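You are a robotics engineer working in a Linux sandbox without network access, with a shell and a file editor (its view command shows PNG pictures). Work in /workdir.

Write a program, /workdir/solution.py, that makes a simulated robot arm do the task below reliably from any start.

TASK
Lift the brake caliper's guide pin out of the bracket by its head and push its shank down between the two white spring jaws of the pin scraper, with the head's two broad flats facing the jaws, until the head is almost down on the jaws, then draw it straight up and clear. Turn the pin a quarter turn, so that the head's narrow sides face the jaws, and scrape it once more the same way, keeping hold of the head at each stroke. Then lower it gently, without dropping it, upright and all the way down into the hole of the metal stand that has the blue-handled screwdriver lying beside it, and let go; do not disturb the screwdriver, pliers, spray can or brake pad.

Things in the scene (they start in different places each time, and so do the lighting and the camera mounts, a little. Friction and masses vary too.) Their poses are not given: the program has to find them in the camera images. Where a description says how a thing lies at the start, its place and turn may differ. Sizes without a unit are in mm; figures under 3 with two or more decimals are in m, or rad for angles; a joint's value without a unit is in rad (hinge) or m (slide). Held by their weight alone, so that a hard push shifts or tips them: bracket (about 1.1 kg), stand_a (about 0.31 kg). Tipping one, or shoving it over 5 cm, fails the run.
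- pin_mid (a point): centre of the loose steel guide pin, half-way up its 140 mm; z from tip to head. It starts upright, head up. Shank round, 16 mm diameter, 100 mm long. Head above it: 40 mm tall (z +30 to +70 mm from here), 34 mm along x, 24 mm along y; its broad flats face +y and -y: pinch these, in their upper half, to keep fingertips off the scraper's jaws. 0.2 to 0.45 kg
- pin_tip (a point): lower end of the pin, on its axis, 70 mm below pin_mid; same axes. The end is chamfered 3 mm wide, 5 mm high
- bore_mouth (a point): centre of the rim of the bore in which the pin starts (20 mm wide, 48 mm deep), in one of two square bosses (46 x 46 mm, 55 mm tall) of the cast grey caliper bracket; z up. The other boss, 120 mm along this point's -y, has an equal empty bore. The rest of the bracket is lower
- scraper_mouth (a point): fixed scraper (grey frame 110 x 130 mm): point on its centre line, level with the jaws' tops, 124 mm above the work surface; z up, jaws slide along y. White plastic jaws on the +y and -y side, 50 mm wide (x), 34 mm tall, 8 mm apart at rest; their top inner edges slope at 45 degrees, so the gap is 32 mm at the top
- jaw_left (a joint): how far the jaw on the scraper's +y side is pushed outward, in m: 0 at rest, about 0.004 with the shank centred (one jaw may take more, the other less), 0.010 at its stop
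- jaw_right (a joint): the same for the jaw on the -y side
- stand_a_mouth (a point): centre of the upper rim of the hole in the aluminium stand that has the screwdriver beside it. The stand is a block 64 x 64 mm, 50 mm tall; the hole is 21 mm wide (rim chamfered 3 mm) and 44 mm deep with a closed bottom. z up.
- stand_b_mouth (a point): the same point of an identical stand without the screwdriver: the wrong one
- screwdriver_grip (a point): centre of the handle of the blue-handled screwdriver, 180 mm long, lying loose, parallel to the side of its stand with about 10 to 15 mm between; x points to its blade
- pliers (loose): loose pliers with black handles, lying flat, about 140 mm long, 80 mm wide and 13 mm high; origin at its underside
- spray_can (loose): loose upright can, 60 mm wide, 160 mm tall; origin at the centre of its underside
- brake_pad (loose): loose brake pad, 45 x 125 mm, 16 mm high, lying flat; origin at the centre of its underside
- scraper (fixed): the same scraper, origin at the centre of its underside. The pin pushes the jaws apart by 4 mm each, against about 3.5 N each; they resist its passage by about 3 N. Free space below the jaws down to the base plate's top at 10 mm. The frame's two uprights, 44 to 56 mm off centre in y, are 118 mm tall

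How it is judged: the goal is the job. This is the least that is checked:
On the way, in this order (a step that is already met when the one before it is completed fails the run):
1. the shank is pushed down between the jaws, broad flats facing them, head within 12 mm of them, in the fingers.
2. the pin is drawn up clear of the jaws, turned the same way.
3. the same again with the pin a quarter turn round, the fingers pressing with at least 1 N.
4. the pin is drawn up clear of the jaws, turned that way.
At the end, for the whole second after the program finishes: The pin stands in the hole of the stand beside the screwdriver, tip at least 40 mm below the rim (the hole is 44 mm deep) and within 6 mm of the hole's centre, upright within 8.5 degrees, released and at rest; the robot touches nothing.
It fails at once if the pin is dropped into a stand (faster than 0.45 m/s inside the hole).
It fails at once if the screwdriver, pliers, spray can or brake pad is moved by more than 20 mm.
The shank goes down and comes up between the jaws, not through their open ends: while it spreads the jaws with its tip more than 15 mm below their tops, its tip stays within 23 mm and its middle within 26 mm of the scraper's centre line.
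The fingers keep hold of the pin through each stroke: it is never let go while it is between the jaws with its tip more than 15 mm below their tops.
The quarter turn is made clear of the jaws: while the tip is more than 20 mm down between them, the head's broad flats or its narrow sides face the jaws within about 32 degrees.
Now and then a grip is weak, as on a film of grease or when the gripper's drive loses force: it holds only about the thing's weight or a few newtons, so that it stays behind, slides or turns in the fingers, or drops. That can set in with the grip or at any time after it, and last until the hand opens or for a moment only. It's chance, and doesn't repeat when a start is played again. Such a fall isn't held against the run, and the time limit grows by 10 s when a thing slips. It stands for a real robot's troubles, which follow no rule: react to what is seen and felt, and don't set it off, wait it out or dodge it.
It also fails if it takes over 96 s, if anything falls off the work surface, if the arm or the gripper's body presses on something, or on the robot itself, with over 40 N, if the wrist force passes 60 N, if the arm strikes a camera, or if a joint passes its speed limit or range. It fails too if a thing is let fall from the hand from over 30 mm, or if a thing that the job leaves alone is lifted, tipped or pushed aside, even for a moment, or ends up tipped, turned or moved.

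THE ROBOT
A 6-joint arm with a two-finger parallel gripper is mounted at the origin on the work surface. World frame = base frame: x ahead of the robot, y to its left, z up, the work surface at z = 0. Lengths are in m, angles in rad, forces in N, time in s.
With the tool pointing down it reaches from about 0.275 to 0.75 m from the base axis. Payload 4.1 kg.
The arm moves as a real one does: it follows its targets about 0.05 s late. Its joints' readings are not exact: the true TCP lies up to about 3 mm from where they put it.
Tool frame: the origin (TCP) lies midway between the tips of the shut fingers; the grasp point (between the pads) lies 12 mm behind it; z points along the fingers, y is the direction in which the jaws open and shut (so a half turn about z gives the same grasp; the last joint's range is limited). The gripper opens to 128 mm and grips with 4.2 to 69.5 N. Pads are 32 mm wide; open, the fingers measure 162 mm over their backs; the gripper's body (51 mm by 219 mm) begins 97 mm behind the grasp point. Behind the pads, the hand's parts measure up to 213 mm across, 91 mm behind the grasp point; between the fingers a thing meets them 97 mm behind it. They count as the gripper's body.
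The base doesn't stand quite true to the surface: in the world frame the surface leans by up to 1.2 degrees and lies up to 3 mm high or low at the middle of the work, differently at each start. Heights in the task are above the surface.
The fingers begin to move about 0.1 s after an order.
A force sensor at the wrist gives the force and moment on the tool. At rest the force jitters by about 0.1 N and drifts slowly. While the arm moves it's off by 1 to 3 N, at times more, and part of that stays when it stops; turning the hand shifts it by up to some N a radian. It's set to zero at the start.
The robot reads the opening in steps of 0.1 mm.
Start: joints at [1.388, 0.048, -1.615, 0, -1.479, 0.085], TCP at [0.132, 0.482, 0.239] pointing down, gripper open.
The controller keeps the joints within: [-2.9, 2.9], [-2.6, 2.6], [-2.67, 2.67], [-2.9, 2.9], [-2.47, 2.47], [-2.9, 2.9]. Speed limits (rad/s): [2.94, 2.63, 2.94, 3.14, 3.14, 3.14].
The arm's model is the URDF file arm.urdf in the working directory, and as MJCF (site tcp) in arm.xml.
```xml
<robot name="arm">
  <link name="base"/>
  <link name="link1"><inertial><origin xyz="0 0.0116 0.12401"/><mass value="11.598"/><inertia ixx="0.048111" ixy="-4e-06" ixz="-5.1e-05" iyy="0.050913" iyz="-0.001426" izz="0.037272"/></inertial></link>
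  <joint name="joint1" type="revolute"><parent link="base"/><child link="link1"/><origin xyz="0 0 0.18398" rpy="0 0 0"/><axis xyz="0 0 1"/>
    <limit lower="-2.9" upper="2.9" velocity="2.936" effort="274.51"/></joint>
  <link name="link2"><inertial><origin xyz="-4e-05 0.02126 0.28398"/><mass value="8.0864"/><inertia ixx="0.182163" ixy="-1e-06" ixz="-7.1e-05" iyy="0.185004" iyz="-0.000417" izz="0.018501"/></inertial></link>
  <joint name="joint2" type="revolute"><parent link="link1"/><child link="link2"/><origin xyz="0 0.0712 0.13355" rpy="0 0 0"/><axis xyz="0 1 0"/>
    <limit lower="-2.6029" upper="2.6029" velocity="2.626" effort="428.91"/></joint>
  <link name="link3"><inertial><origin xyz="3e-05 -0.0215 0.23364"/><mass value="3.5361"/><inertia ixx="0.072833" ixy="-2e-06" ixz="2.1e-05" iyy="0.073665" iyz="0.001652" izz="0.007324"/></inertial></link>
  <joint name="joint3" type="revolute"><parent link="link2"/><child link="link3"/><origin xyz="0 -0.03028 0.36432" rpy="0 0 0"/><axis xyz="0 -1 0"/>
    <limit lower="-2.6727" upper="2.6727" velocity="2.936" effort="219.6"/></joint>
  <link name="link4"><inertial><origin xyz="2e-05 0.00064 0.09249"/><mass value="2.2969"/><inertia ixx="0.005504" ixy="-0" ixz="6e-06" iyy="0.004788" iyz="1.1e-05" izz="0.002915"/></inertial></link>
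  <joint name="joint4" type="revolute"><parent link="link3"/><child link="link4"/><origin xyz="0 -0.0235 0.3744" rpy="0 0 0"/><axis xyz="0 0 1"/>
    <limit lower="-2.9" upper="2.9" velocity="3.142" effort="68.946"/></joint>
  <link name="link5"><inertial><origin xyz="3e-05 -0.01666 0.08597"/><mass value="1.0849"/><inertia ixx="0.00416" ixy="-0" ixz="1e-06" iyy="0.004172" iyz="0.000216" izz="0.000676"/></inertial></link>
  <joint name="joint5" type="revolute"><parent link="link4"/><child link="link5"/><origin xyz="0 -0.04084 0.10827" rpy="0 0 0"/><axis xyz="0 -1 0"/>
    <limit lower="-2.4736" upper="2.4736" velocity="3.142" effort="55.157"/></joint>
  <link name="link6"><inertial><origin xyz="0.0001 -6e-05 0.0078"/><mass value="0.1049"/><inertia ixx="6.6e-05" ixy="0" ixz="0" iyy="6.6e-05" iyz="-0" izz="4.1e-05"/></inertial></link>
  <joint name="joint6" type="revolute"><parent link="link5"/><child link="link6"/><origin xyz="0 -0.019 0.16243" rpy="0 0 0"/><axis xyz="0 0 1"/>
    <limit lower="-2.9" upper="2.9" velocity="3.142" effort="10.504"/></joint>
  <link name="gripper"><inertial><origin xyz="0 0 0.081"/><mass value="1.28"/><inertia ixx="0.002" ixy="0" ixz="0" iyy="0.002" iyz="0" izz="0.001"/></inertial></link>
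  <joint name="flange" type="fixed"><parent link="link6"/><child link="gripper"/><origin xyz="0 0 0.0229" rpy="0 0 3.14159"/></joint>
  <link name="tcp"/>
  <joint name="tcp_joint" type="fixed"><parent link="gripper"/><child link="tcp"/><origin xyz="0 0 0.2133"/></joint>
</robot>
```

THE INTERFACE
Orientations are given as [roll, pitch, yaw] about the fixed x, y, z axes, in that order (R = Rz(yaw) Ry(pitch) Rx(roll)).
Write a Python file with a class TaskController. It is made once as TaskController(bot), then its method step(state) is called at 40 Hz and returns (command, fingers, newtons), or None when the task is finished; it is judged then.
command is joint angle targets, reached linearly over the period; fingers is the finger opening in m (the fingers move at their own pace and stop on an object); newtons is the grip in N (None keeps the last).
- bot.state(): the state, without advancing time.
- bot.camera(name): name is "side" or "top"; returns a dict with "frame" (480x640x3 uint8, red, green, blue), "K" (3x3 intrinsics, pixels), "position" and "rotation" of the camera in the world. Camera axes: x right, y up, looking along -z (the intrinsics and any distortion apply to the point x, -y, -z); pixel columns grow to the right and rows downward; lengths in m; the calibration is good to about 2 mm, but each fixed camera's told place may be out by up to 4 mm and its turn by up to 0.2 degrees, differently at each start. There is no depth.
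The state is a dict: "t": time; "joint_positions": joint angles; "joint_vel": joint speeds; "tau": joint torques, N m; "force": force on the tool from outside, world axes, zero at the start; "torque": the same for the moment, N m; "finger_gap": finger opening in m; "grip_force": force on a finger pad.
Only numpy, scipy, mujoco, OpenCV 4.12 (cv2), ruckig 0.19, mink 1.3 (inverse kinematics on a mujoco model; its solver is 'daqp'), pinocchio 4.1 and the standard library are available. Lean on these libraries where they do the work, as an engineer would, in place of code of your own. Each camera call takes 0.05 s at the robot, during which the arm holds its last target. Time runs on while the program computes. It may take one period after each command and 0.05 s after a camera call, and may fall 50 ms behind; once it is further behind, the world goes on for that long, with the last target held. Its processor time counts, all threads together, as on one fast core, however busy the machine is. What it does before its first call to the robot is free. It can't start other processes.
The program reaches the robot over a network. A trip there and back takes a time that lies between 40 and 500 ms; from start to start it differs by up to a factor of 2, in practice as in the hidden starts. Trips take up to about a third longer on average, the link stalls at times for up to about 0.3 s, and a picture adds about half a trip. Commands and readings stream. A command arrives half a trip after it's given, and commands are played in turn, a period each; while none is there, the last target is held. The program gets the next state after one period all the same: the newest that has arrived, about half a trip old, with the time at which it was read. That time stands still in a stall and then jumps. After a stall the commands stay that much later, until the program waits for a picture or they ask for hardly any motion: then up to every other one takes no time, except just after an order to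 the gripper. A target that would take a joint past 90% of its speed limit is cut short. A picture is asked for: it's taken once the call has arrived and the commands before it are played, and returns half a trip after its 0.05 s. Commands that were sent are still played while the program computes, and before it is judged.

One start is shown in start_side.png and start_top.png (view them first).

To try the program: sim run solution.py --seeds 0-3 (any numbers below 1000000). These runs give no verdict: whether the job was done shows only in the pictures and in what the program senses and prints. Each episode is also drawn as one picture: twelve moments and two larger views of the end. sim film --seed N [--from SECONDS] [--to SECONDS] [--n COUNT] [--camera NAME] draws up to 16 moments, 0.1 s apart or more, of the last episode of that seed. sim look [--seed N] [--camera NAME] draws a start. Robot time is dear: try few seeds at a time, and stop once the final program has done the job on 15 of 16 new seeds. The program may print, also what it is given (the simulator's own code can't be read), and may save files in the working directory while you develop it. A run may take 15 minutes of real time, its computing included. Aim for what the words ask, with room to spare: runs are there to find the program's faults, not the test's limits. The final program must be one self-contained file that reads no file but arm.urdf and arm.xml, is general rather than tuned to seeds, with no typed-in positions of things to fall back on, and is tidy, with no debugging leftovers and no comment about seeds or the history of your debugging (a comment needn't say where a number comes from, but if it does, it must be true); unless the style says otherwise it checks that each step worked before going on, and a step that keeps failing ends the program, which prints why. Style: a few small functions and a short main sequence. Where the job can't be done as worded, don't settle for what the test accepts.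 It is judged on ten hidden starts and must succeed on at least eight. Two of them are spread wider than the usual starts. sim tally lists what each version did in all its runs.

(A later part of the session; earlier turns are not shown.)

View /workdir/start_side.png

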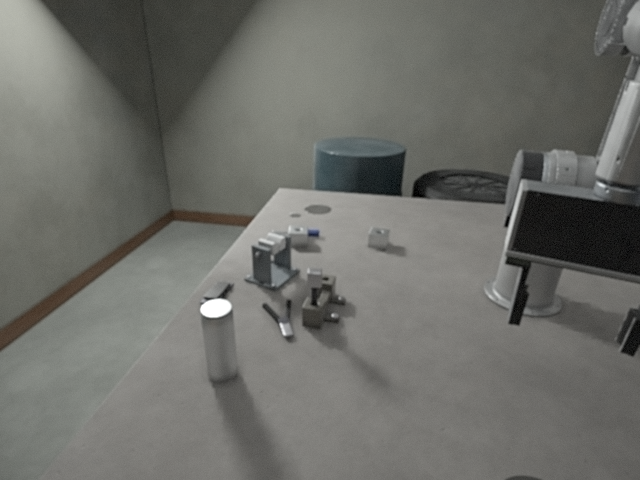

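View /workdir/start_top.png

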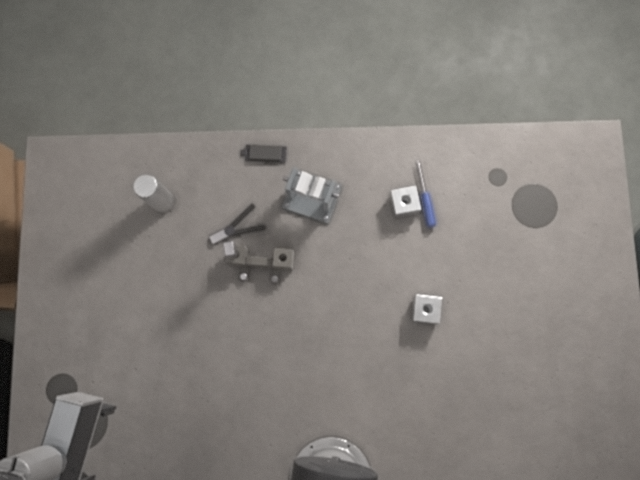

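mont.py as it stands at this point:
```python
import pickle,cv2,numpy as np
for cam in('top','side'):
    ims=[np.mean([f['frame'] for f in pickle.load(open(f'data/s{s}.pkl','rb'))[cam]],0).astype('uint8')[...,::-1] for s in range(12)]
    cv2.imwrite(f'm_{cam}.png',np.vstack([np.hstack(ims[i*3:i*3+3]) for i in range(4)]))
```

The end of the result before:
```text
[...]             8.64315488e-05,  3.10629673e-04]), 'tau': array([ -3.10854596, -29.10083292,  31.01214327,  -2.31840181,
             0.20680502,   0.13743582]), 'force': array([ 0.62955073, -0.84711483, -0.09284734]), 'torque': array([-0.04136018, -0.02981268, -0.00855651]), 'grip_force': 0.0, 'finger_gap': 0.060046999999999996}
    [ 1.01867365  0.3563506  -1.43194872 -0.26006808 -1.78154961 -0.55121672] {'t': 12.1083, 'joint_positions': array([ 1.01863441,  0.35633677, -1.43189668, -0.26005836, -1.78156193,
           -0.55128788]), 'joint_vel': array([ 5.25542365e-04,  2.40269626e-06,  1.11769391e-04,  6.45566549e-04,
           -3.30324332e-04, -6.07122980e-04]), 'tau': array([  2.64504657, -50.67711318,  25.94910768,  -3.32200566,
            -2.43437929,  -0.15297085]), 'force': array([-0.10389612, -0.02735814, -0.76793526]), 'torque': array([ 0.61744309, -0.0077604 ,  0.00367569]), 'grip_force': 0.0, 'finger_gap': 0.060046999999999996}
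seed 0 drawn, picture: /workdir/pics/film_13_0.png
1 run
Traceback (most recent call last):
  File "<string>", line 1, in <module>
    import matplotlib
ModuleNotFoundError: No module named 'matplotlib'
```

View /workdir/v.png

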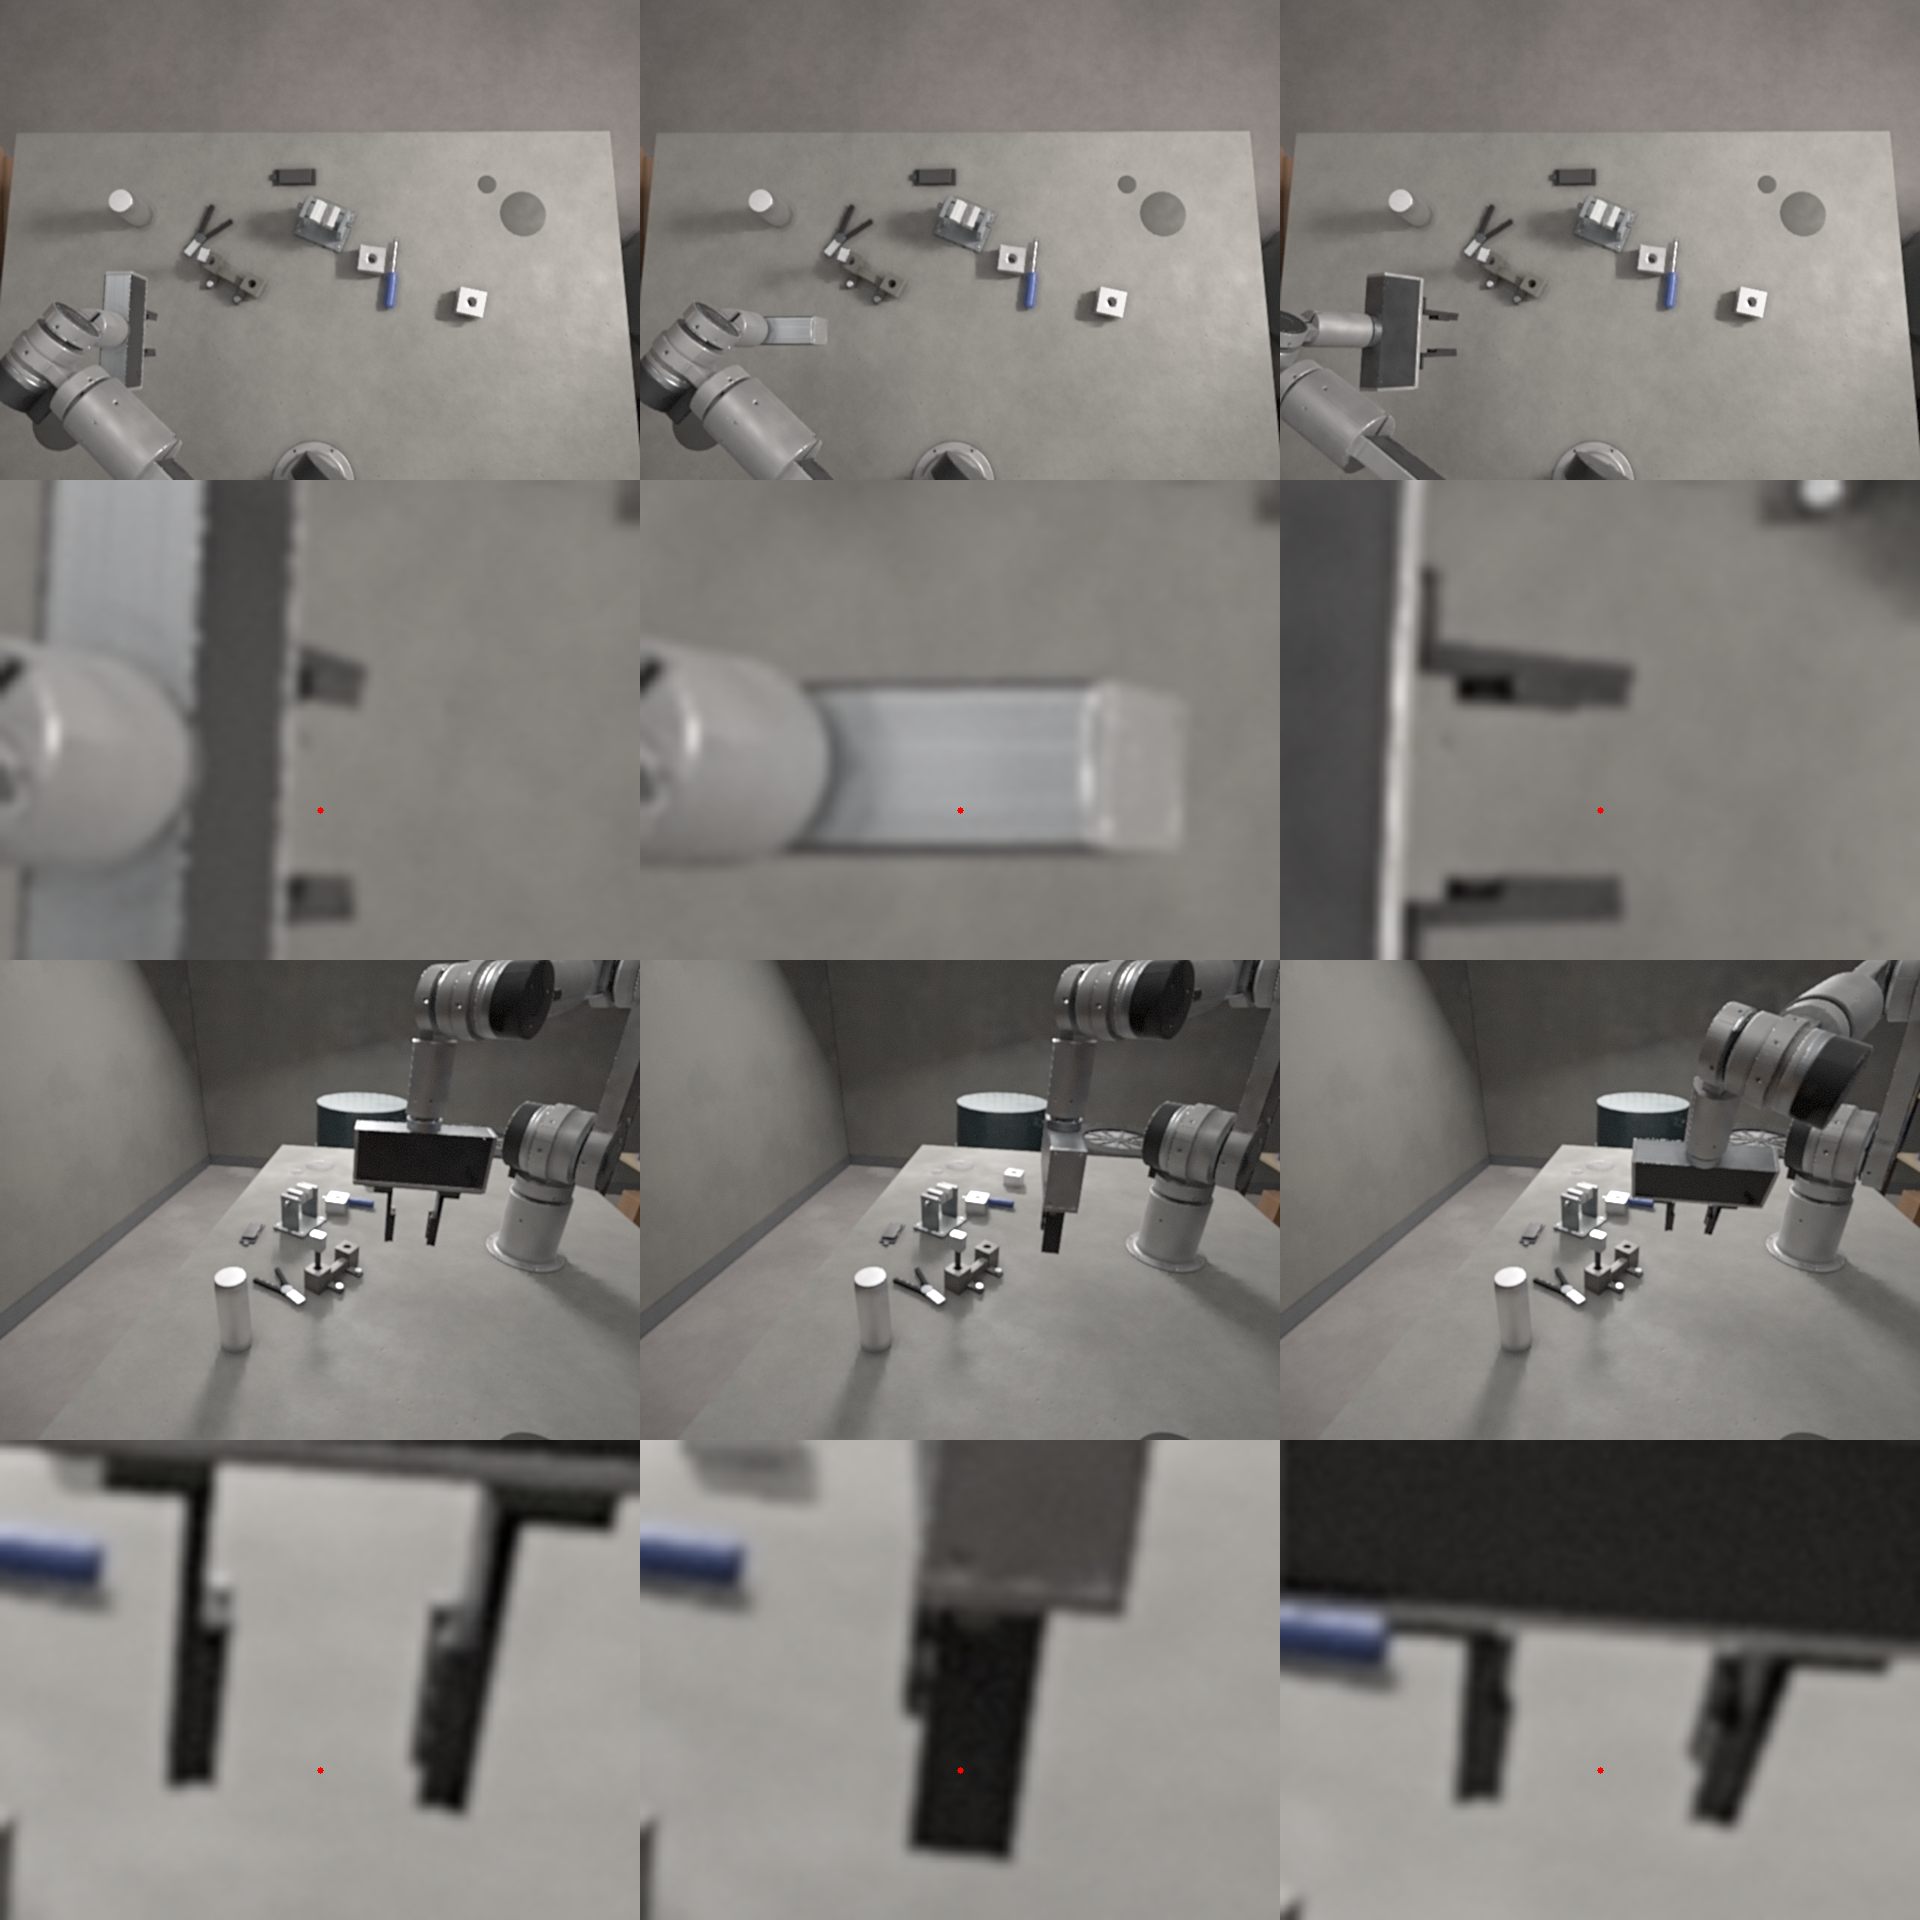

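```bash
cd /workdir; cat > vis.py <<'E'
import cv2
import numpy as np
from scipy.optimize import differential_evolution, least_squares
from scipy.spatial.transform import Rotation as Rot

CELL = 0.002
GRID = np.stack(np.meshgrid(np.arange(0.2, 0.85, CELL), np.arange(-0.6, 0.6, CELL), indexing="ij"), -1)

class View:
    def __init__(self, shots):
        self.rgb = np.mean([s["frame"] for s in shots], 0, dtype=np.float32)
        self.grey = np.log(self.rgb.mean(2) + 10)
        self.slope = np.dstack([cv2.Sobel(self.grey, -1, *d, scale=1 / 8) for d in ((1, 0), (0, 1))])
        self.K, self.place = shots[0]["K"], shots[0]["position"]
        self.turn = Rot.from_euler("xyz", shots[0]["rotation"])
        self.error = np.zeros(6)

    def project(self, points):
        axes = (Rot.from_rotvec(self.error[3:]) * self.turn).as_matrix() * [1, -1, -1]
        rays = (points - self.place - self.error[:3]) @ (axes @ self.K.T)
        return rays[..., :2] / rays[..., 2:]

    def sample(self, image, points):
        return cv2.remap(image, self.project(points).astype(np.float32), None, cv2.INTER_LINEAR, borderMode=cv2.BORDER_REPLICATE)

    def plan(self, image, z):
        return self.sample(image, np.dstack([GRID, np.full(GRID.shape[:2], z)]))

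def box(centre, size):
    return np.array([np.subtract(centre, np.divide(size, 2)), np.add(centre, np.divide(size, 2))]) / 1000

def visible_edges(boxes, eye, holes=()):
    points, tangents = [], []
    for b in boxes:
        for axis in range(3):
            ticks = list(b.T)
            ticks[axis] = np.linspace(*ticks[axis], int(np.ptp(ticks[axis]) / 0.004) + 2)[1:-1]
            edge = np.stack(np.meshgrid(*ticks), -1).reshape(-1, 3)
            points.append(edge)
            tangents.append(np.tile(np.eye(3)[axis], (len(edge), 1)))
    for c, r in holes:
        a=np.linspace(0,2*np.pi,20,endpoint=False); ring=np.c_[np.cos(a),np.sin(a),0*a]
        points.append(c+r*ring); tangents.append(np.cross([0,0,1],ring))
    points, tangents = np.vstack(points), np.vstack(tangents)
    hits = (np.array(boxes)[:, :, None] - points) / (eye - points)
    hidden = (hits.max(1).min(-1) > np.maximum(hits.min(1).max(-1), 0) + 1e-4).any(0)
    return points[~hidden], tangents[~hidden]

def edge_strength(view, edges, places, turns):
    points, tangents = edges
    axes = turns.as_matrix().transpose(0, 2, 1)
    world = places[:, None] + points @ axes
    along = view.project(world + 0.001 * tangents @ axes) - view.project(world)
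    slope = view.sample(view.slope, world)
    across = (slope[..., 0] * along[..., 1] - slope[..., 1] * along[..., 0])
    length = np.linalg.norm(along, axis=-1)
    return (np.log1p(np.abs(across) / length / 0.05) * length).sum(1) / length.sum(1)

def maximise(score, spans):
    r = differential_evolution(lambda x: -score(x.T), [(-s, s) for s in spans], vectorized=True, updating="deferred", popsize=12, maxiter=35, tol=1e-3, polish=False, seed=0)
    return r.x, -r.fun

def fit(views, boxes, place, yaw, spans, holes=()):
    edges = [visible_edges(boxes, Rot.from_euler("z", -yaw).apply(v.place - place), holes) for v in views]
    x, s = maximise(lambda x: sum(edge_strength(v, e, place + x[:, :3], Rot.from_euler("z", yaw + x[:, 3:])) for v, e in zip(views, edges)), spans)
    return place + x[:3], yaw + x[3], s

HEAD = [box((0, 0, -20), (34, 24, 40))]
BRACKET = [box((0, y, -27.5), (46, 46, 55)) for y in (0, -120)]
STAND = [box((0, 0, -25), (64, 64, 50))]
SCRAPER = [box((0, 0, -119), (110, 130, 10))] + [b for s in (-1, 1) for b in (box((0, s * 50, -60), (60, 12, 108)), box((0, s * 22, -17), (50, 12, 34)))]

def shifted(image, offset):
    return cv2.warpAffine(image, np.array([[1, 0, -offset[1] / CELL], [0, 1, -offset[0] / CELL]]), image.shape[::-1], borderMode=cv2.BORDER_REPLICATE)

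def heading(a): return np.array([np.cos(a), np.sin(a)])

def spots(plan, radius, skip=0):
    """how much brighter than ring"""
    smooth = cv2.GaussianBlur(plan, (0, 0), 1.2)
    ring = np.sort([shifted(smooth, radius * heading(a)) for a in np.arange(12) * np.pi / 6], 0)
    return np.maximum(cv2.GaussianBlur(plan,(0,0),radius/CELL/4) - ring[-1 - skip], 0)

def peak(scores):
    i = np.unravel_index(np.argmax(scores), np.shape(scores))
    return GRID[i[-2:]], i[0], np.max(scores)

def find_scraper(top):
    plan = top.plan(top.rgb.mean(2), 0.124)
    cells = np.stack(np.mgrid[-20:21, -20:21], -1) * CELL
    yaws = np.radians(np.arange(-90, 90, 10))
    scores = []
    for yaw in yaws:
        x, y = np.abs(cells @ heading(yaw)), np.abs(cells @ heading(yaw + np.pi / 2))
        jaws = (x < 0.025) * (y < 0.028) * np.interp(y, [0.003, 0.005, 0.016], [0, 0.6, 1])
        scores.append(cv2.matchTemplate(np.pad(plan, 20, "edge"), jaws.astype(np.float32), cv2.TM_CCOEFF_NORMED))
    xy, k, s = peak(scores)
    s2=(np.max(scores,0)*(np.linalg.norm(GRID-xy,axis=-1)>.06)).max()
    return np.r_[xy, .124], yaws[k], s, s2

def find_stand(top):
    r, g, b = top.plan(top.rgb, 0.012).transpose(2, 0, 1)
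    n, labels, stats, _ = cv2.connectedComponentsWithStats((b > 1.25 * np.maximum(r, g) + 5).astype(np.uint8))
    handle = GRID[labels == 1 + np.argmax(stats[1:, cv2.CC_STAT_AREA])]
    axes = np.linalg.svd(handle - handle.mean(0), full_matrices=False)[2]
    along, across = np.abs((GRID - handle.mean(0)) @ axes.T).transpose(2, 0, 1)
    sc=spots(-top.plan(top.grey, 0.05), 0.02) * (along < 0.09) * (np.abs(across - 0.056) < 0.018)
    xy, _, s = peak(sc)
    s2=(sc*(np.linalg.norm(GRID-xy,axis=-1)>.02)).max()
    return np.r_[xy, .05], np.arctan2(axes[0, 1], axes[0, 0]), s, s2, len(handle), np.abs((xy-handle.mean(0))@axes.T)

def find_bracket(top, scraper):
    free = np.linalg.norm(GRID - scraper[:2], axis=-1) > 0.07
    plan=top.plan(top.grey, 0.055)
    bores = spots(-plan, 0.016) * free
    heads = np.minimum(spots(cv2.morphologyEx(top.plan(top.grey, 0.147),cv2.MORPH_OPEN,cv2.getStructuringElement(cv2.MORPH_ELLIPSE,(9,9))), 0.026, 2) * free,.2)
    bolts = np.minimum(spots(top.plan(top.grey, 0.02), 0.013, 3),.2)+.02
    yaws = np.radians(np.arange(-180, 180, 3))
    scores = [np.minimum(shifted(bores, -0.12 * heading(y + np.pi / 2)),1) * heads *sum(shifted(bolts,-.045*heading(y)-k*heading(y+np.pi/2)) for k in (.025,.095))for y in yaws]
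    xy, k, s = peak(scores)
    s2=(np.max(scores,0)*(np.linalg.norm(GRID-xy,axis=-1)>.025)).max()
    return np.r_[xy, .055], yaws[k], s, s2

def overlay(v, items, centre, half=45, k=5):
    uv=v.project(centre); o=np.round(uv).astype(int)-half
    im=cv2.resize(cv2.getRectSubPix(v.rgb[...,::-1].astype('uint8').copy(),(2*half+1,)*2,tuple(map(float,o+half))),None,fx=k,fy=k,interpolation=cv2.INTER_CUBIC)
    for boxes,p,R in items:
        if not isinstance(R,Rot): R=Rot.from_euler('z',R)
        P=boxes if isinstance(boxes,np.ndarray) else visible_edges(boxes,R.inv().apply(v.place-p))[0]
        for u in (v.project(p+R.apply(P))-o+.5)*k: cv2.circle(im,(int(u[0]),int(u[1])),1,(0,0,255),-1)
    return im
E
cat > t1.py <<'E'
from vis import *
import pickle,time
np.set_printoptions(precision=4,suppress=True,linewidth=200)
rows=[[] for i in range(6)]; avg=[]
for s in range(12):
    d=pickle.load(open(f'data/s{s}.pkl','rb')); t=time.process_time(); V=top,side=View(d['top'][:2]),View(d['side'][:2])
    a=find_scraper(top); b=find_stand(top); c=find_bracket(top,a[0]); t1=time.process_time()
    print(s,np.hstack(a),np.hstack(b),np.hstack(c))
    A=fit(V,SCRAPER,a[0],a[1],(.006,.006,.015,.15)); B=fit(V,STAND,b[0],b[1],(.006,.006,.015,.15)); C=fit(V,BRACKET,c[0],c[1],(.01,.01,.015,.12),[((0,-.12,0),.01)])
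    H=max((fit(V,HEAD,C[0]+[0,0,.092],y,(.008,.008,.003,.45)) for y in np.radians([-90,-45,0,45])),key=lambda r:r[2])
    print('   ',*[np.hstack(x) for x in(A,B,C,H)],t1-t,time.process_time()-t1)
    for i,v in enumerate(V):
        rows[i].append(overlay(v,[(SCRAPER,*A[:2])],A[0]-[0,0,.05],38,4)); rows[2+i].append(overlay(v,[(STAND,*B[:2])],B[0],38,4)); rows[4+i].append(overlay(v,[(BRACKET,*C[:2]),(HEAD,*H[:2])],C[0]+[0,-.04,0],38,4))
    g=np.stack(np.mgrid[-100:60,-160:40],-1)/1000; avg.append(top.sample(top.rgb,C[0]+np.dstack([g,g[...,0]*0-.035])@Rot.from_euler('z',C[1]).as_matrix().T))
for k in(0,1): cv2.imwrite(f'v{k}.png',np.vstack([np.hstack(r[6*k:6*k+6]) for r in rows]))
a=cv2.GaussianBlur(np.mean(avg,0).mean(2),(0,0),3)
for sl in(0,100): print(np.array(np.unravel_index(a[:,sl:sl+100].argmax(),(160,100)))+[-100,-160+sl])
E
OMP_NUM_THREADS=1 python3 t1.py
```

View /workdir/v0.png

```text
0 [ 0.648  -0.034   0.124  -0.3491  0.7776  0.688 ] [  0.546   -0.148    0.05    -0.1013   0.8154   0.0338 463.       0.07     0.0537] [ 0.54    0.258   0.055  -0.4712  0.0827  0.0013]
    [ 0.6426 -0.0285  0.1239 -0.4026  2.1416] [ 0.5483 -0.1481  0.0424 -0.0727  2.4193] [ 0.5405  0.248   0.0521 -0.5131  2.1459] [ 0.5441  0.2547  0.1471 -0.3979  2.2611] 0.715445889 0.30286272299999994
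1 [0.678  0.026  0.124  0.     0.7695 0.6869] [  0.432   -0.23     0.05    -0.0129   0.8242   0.0118 539.       0.0603   0.0588] [0.518  0.252  0.055  0.0524 0.0371 0.0004]
    [0.684  0.0252 0.123  0.073  1.8517] [ 0.4316 -0.2319  0.054  -0.0288  2.4824] [0.5231 0.2528 0.0577 0.0539 1.7422] [0.5253 0.2525 0.148  0.0241 2.0338] 0.6361937370000001 0.30624573599999994
2 [ 0.488  -0.072   0.124  -0.3491  0.7977  0.687 ] [  0.584   -0.318    0.05     0.0426   0.7923   0.0099 501.       0.0465   0.0569] [ 0.538   0.26    0.055  -0.3665  0.0338  0.0058]
    [ 0.4897 -0.0706  0.1185 -0.2396  2.237 ] [ 0.5873 -0.3222  0.0374  0.048   2.4157] [ 0.5401  0.2618  0.0523 -0.3664  2.2873] [ 0.5386  0.2606  0.1468 -0.6751  2.1724] 0.6526085469999998 0.24972818200000013
3 [0.644  0.044  0.124  0.     0.793  0.6217] [  0.54    -0.314    0.05     0.1436   0.8719   0.0096 421.       0.0204   0.0596] [ 0.532  -0.192   0.055   0.0524  0.0032  0.0022]
    [0.6446 0.0466 0.1185 0.0266 2.0647] [ 0.5406 -0.3154  0.0429  0.1605  2.1214] [ 0.5233 -0.1861  0.04    0.0534  1.6871] [ 0.5313 -0.1787  0.1292 -0.3513  1.6625] 0.7863462619999999 0.3882684089999997
4 [0.69   0.004  0.124  0.     0.7759 0.6345] [  0.426   -0.222    0.05    -0.0637   0.8783   0.0082 345.       0.0266   0.0542] [ 0.53    0.266   0.055  -0.6283  0.0106  0.0021]
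    [ 0.6934  0.0055  0.119  -0.0058  2.1373] [ 0.4278 -0.2247  0.0425 -0.0602  2.5532] [ 0.5312  0.2671  0.0533 -0.6089  2.1028] [ 0.532   0.2668  0.1446 -1.1199  2.1866] 0.598325784 0.2565875369999997
5 [ 0.516  -0.082   0.124  -0.1745  0.8354  0.6557] [  0.622   -0.184    0.05     0.1319   0.8203   0.034  544.       0.0586   0.0574] [ 0.578   0.246   0.055  -0.1571  0.0339  0.0008]
    [ 0.5198 -0.0821  0.1206 -0.2159  2.1164] [ 0.6251 -0.1866  0.0407  0.1131  2.3433] [ 0.5826  0.2454  0.0569 -0.1718  1.9525] [ 0.5814  0.243   0.1473 -0.548   2.3077] 0.6229818299999996 0.2600773099999998
6 [ 0.51   -0.026   0.124   0.3491  0.7919  0.6546] [  0.686   -0.156    0.05     0.1248   0.7484   0.0764 364.       0.0707   0.0579] [ 0.518   0.278   0.055  -0.1047  0.0234  0.0003]
    [ 0.5083 -0.0248  0.1208  0.3054  2.0555] [ 0.6875 -0.1557  0.0472  0.1304  2.5249] [ 0.5213  0.2792  0.0572 -0.1252  2.0061] [ 0.5234  0.2775  0.1479 -0.2812  2.2517] 0.5852663840000005 0.2717364789999994
7 [ 0.496   0.098   0.124  -0.1745  0.8057  0.6721] [  0.538   -0.254    0.05     0.0203   0.9261   0.0049 481.       0.0663   0.0575] [ 0.416   0.368   0.055  -0.1047  0.008   0.0041]
    [ 0.498   0.1004  0.1252 -0.1349  2.0324] [ 0.5389 -0.2574  0.044   0.0309  2.2993] [ 0.4179  0.3735  0.0573 -0.1081  1.7451] [ 0.4259  0.3655  0.1485 -1.6077  1.9037] 0.6751927379999998 0.31364596100000064
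8 [ 0.568  -0.104   0.124  -0.1745  0.8157  0.6896] [  0.368   -0.256    0.05    -0.0339   0.7263   0.0114 477.       0.0686   0.0607] [ 0.54    0.218   0.055  -0.3665  0.088   0.0017]
    [ 0.5649 -0.103   0.1206 -0.1817  2.1669] [ 0.3668 -0.2587  0.0518 -0.0166  2.7922] [ 0.5423  0.2197  0.0566 -0.367   2.163 ] [ 0.5423  0.2195  0.1483 -0.4239  2.4162] 0.608172123000001 0.24312113699999927
9 [ 0.446  -0.128   0.124  -0.3491  0.8077  0.6796] [  0.648   -0.196    0.05     0.1029   0.6712   0.0148 502.       0.0321   0.0594] [0.55   0.202  0.055  0.3665 0.0649 0.0017]
    [ 0.4457 -0.1282  0.1123 -0.3419  2.1371] [ 0.6516 -0.201   0.0353  0.0994  2.3248] [0.554  0.2025 0.0445 0.3341 1.777 ] [0.5569 0.2036 0.1367 0.6082 2.2216] 0.5802451150000003 0.28736478100000085
10 [ 0.632   0.148   0.124  -0.1745  0.8217  0.6858] [  0.494   -0.372    0.05     0.1699   0.9144   0.0027 482.       0.0316   0.0584] [ 0.494   0.206   0.055  -0.4189  0.0458  0.0006]
    [ 0.6319  0.1515  0.1209 -0.1253  1.8965] [ 0.4962 -0.3758  0.0407  0.168   2.4606] [ 0.494   0.209   0.0545 -0.4014  2.0326] [0.4949 0.2072 0.1466 0.001  2.2853] 0.6165345129999995 0.2659482939999993
11 [ 0.61   -0.042   0.124   0.      0.8025  0.6811] [  0.422   -0.414    0.05     0.0636   0.9255   0.0157 468.       0.0577   0.0614] [0.44   0.412  0.055  0.     0.0829 0.0043]
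    [ 0.6154 -0.0412  0.1167 -0.0273  1.7936] [ 0.425  -0.4165  0.0417  0.1093  2.217 ] [ 0.45    0.4157  0.05   -0.0418  1.4012] [ 0.4447  0.415   0.1395 -0.3318  2.1331] 0.6042101280000001 0.27111755800000026
[ -51 -102]
[12 27]
```

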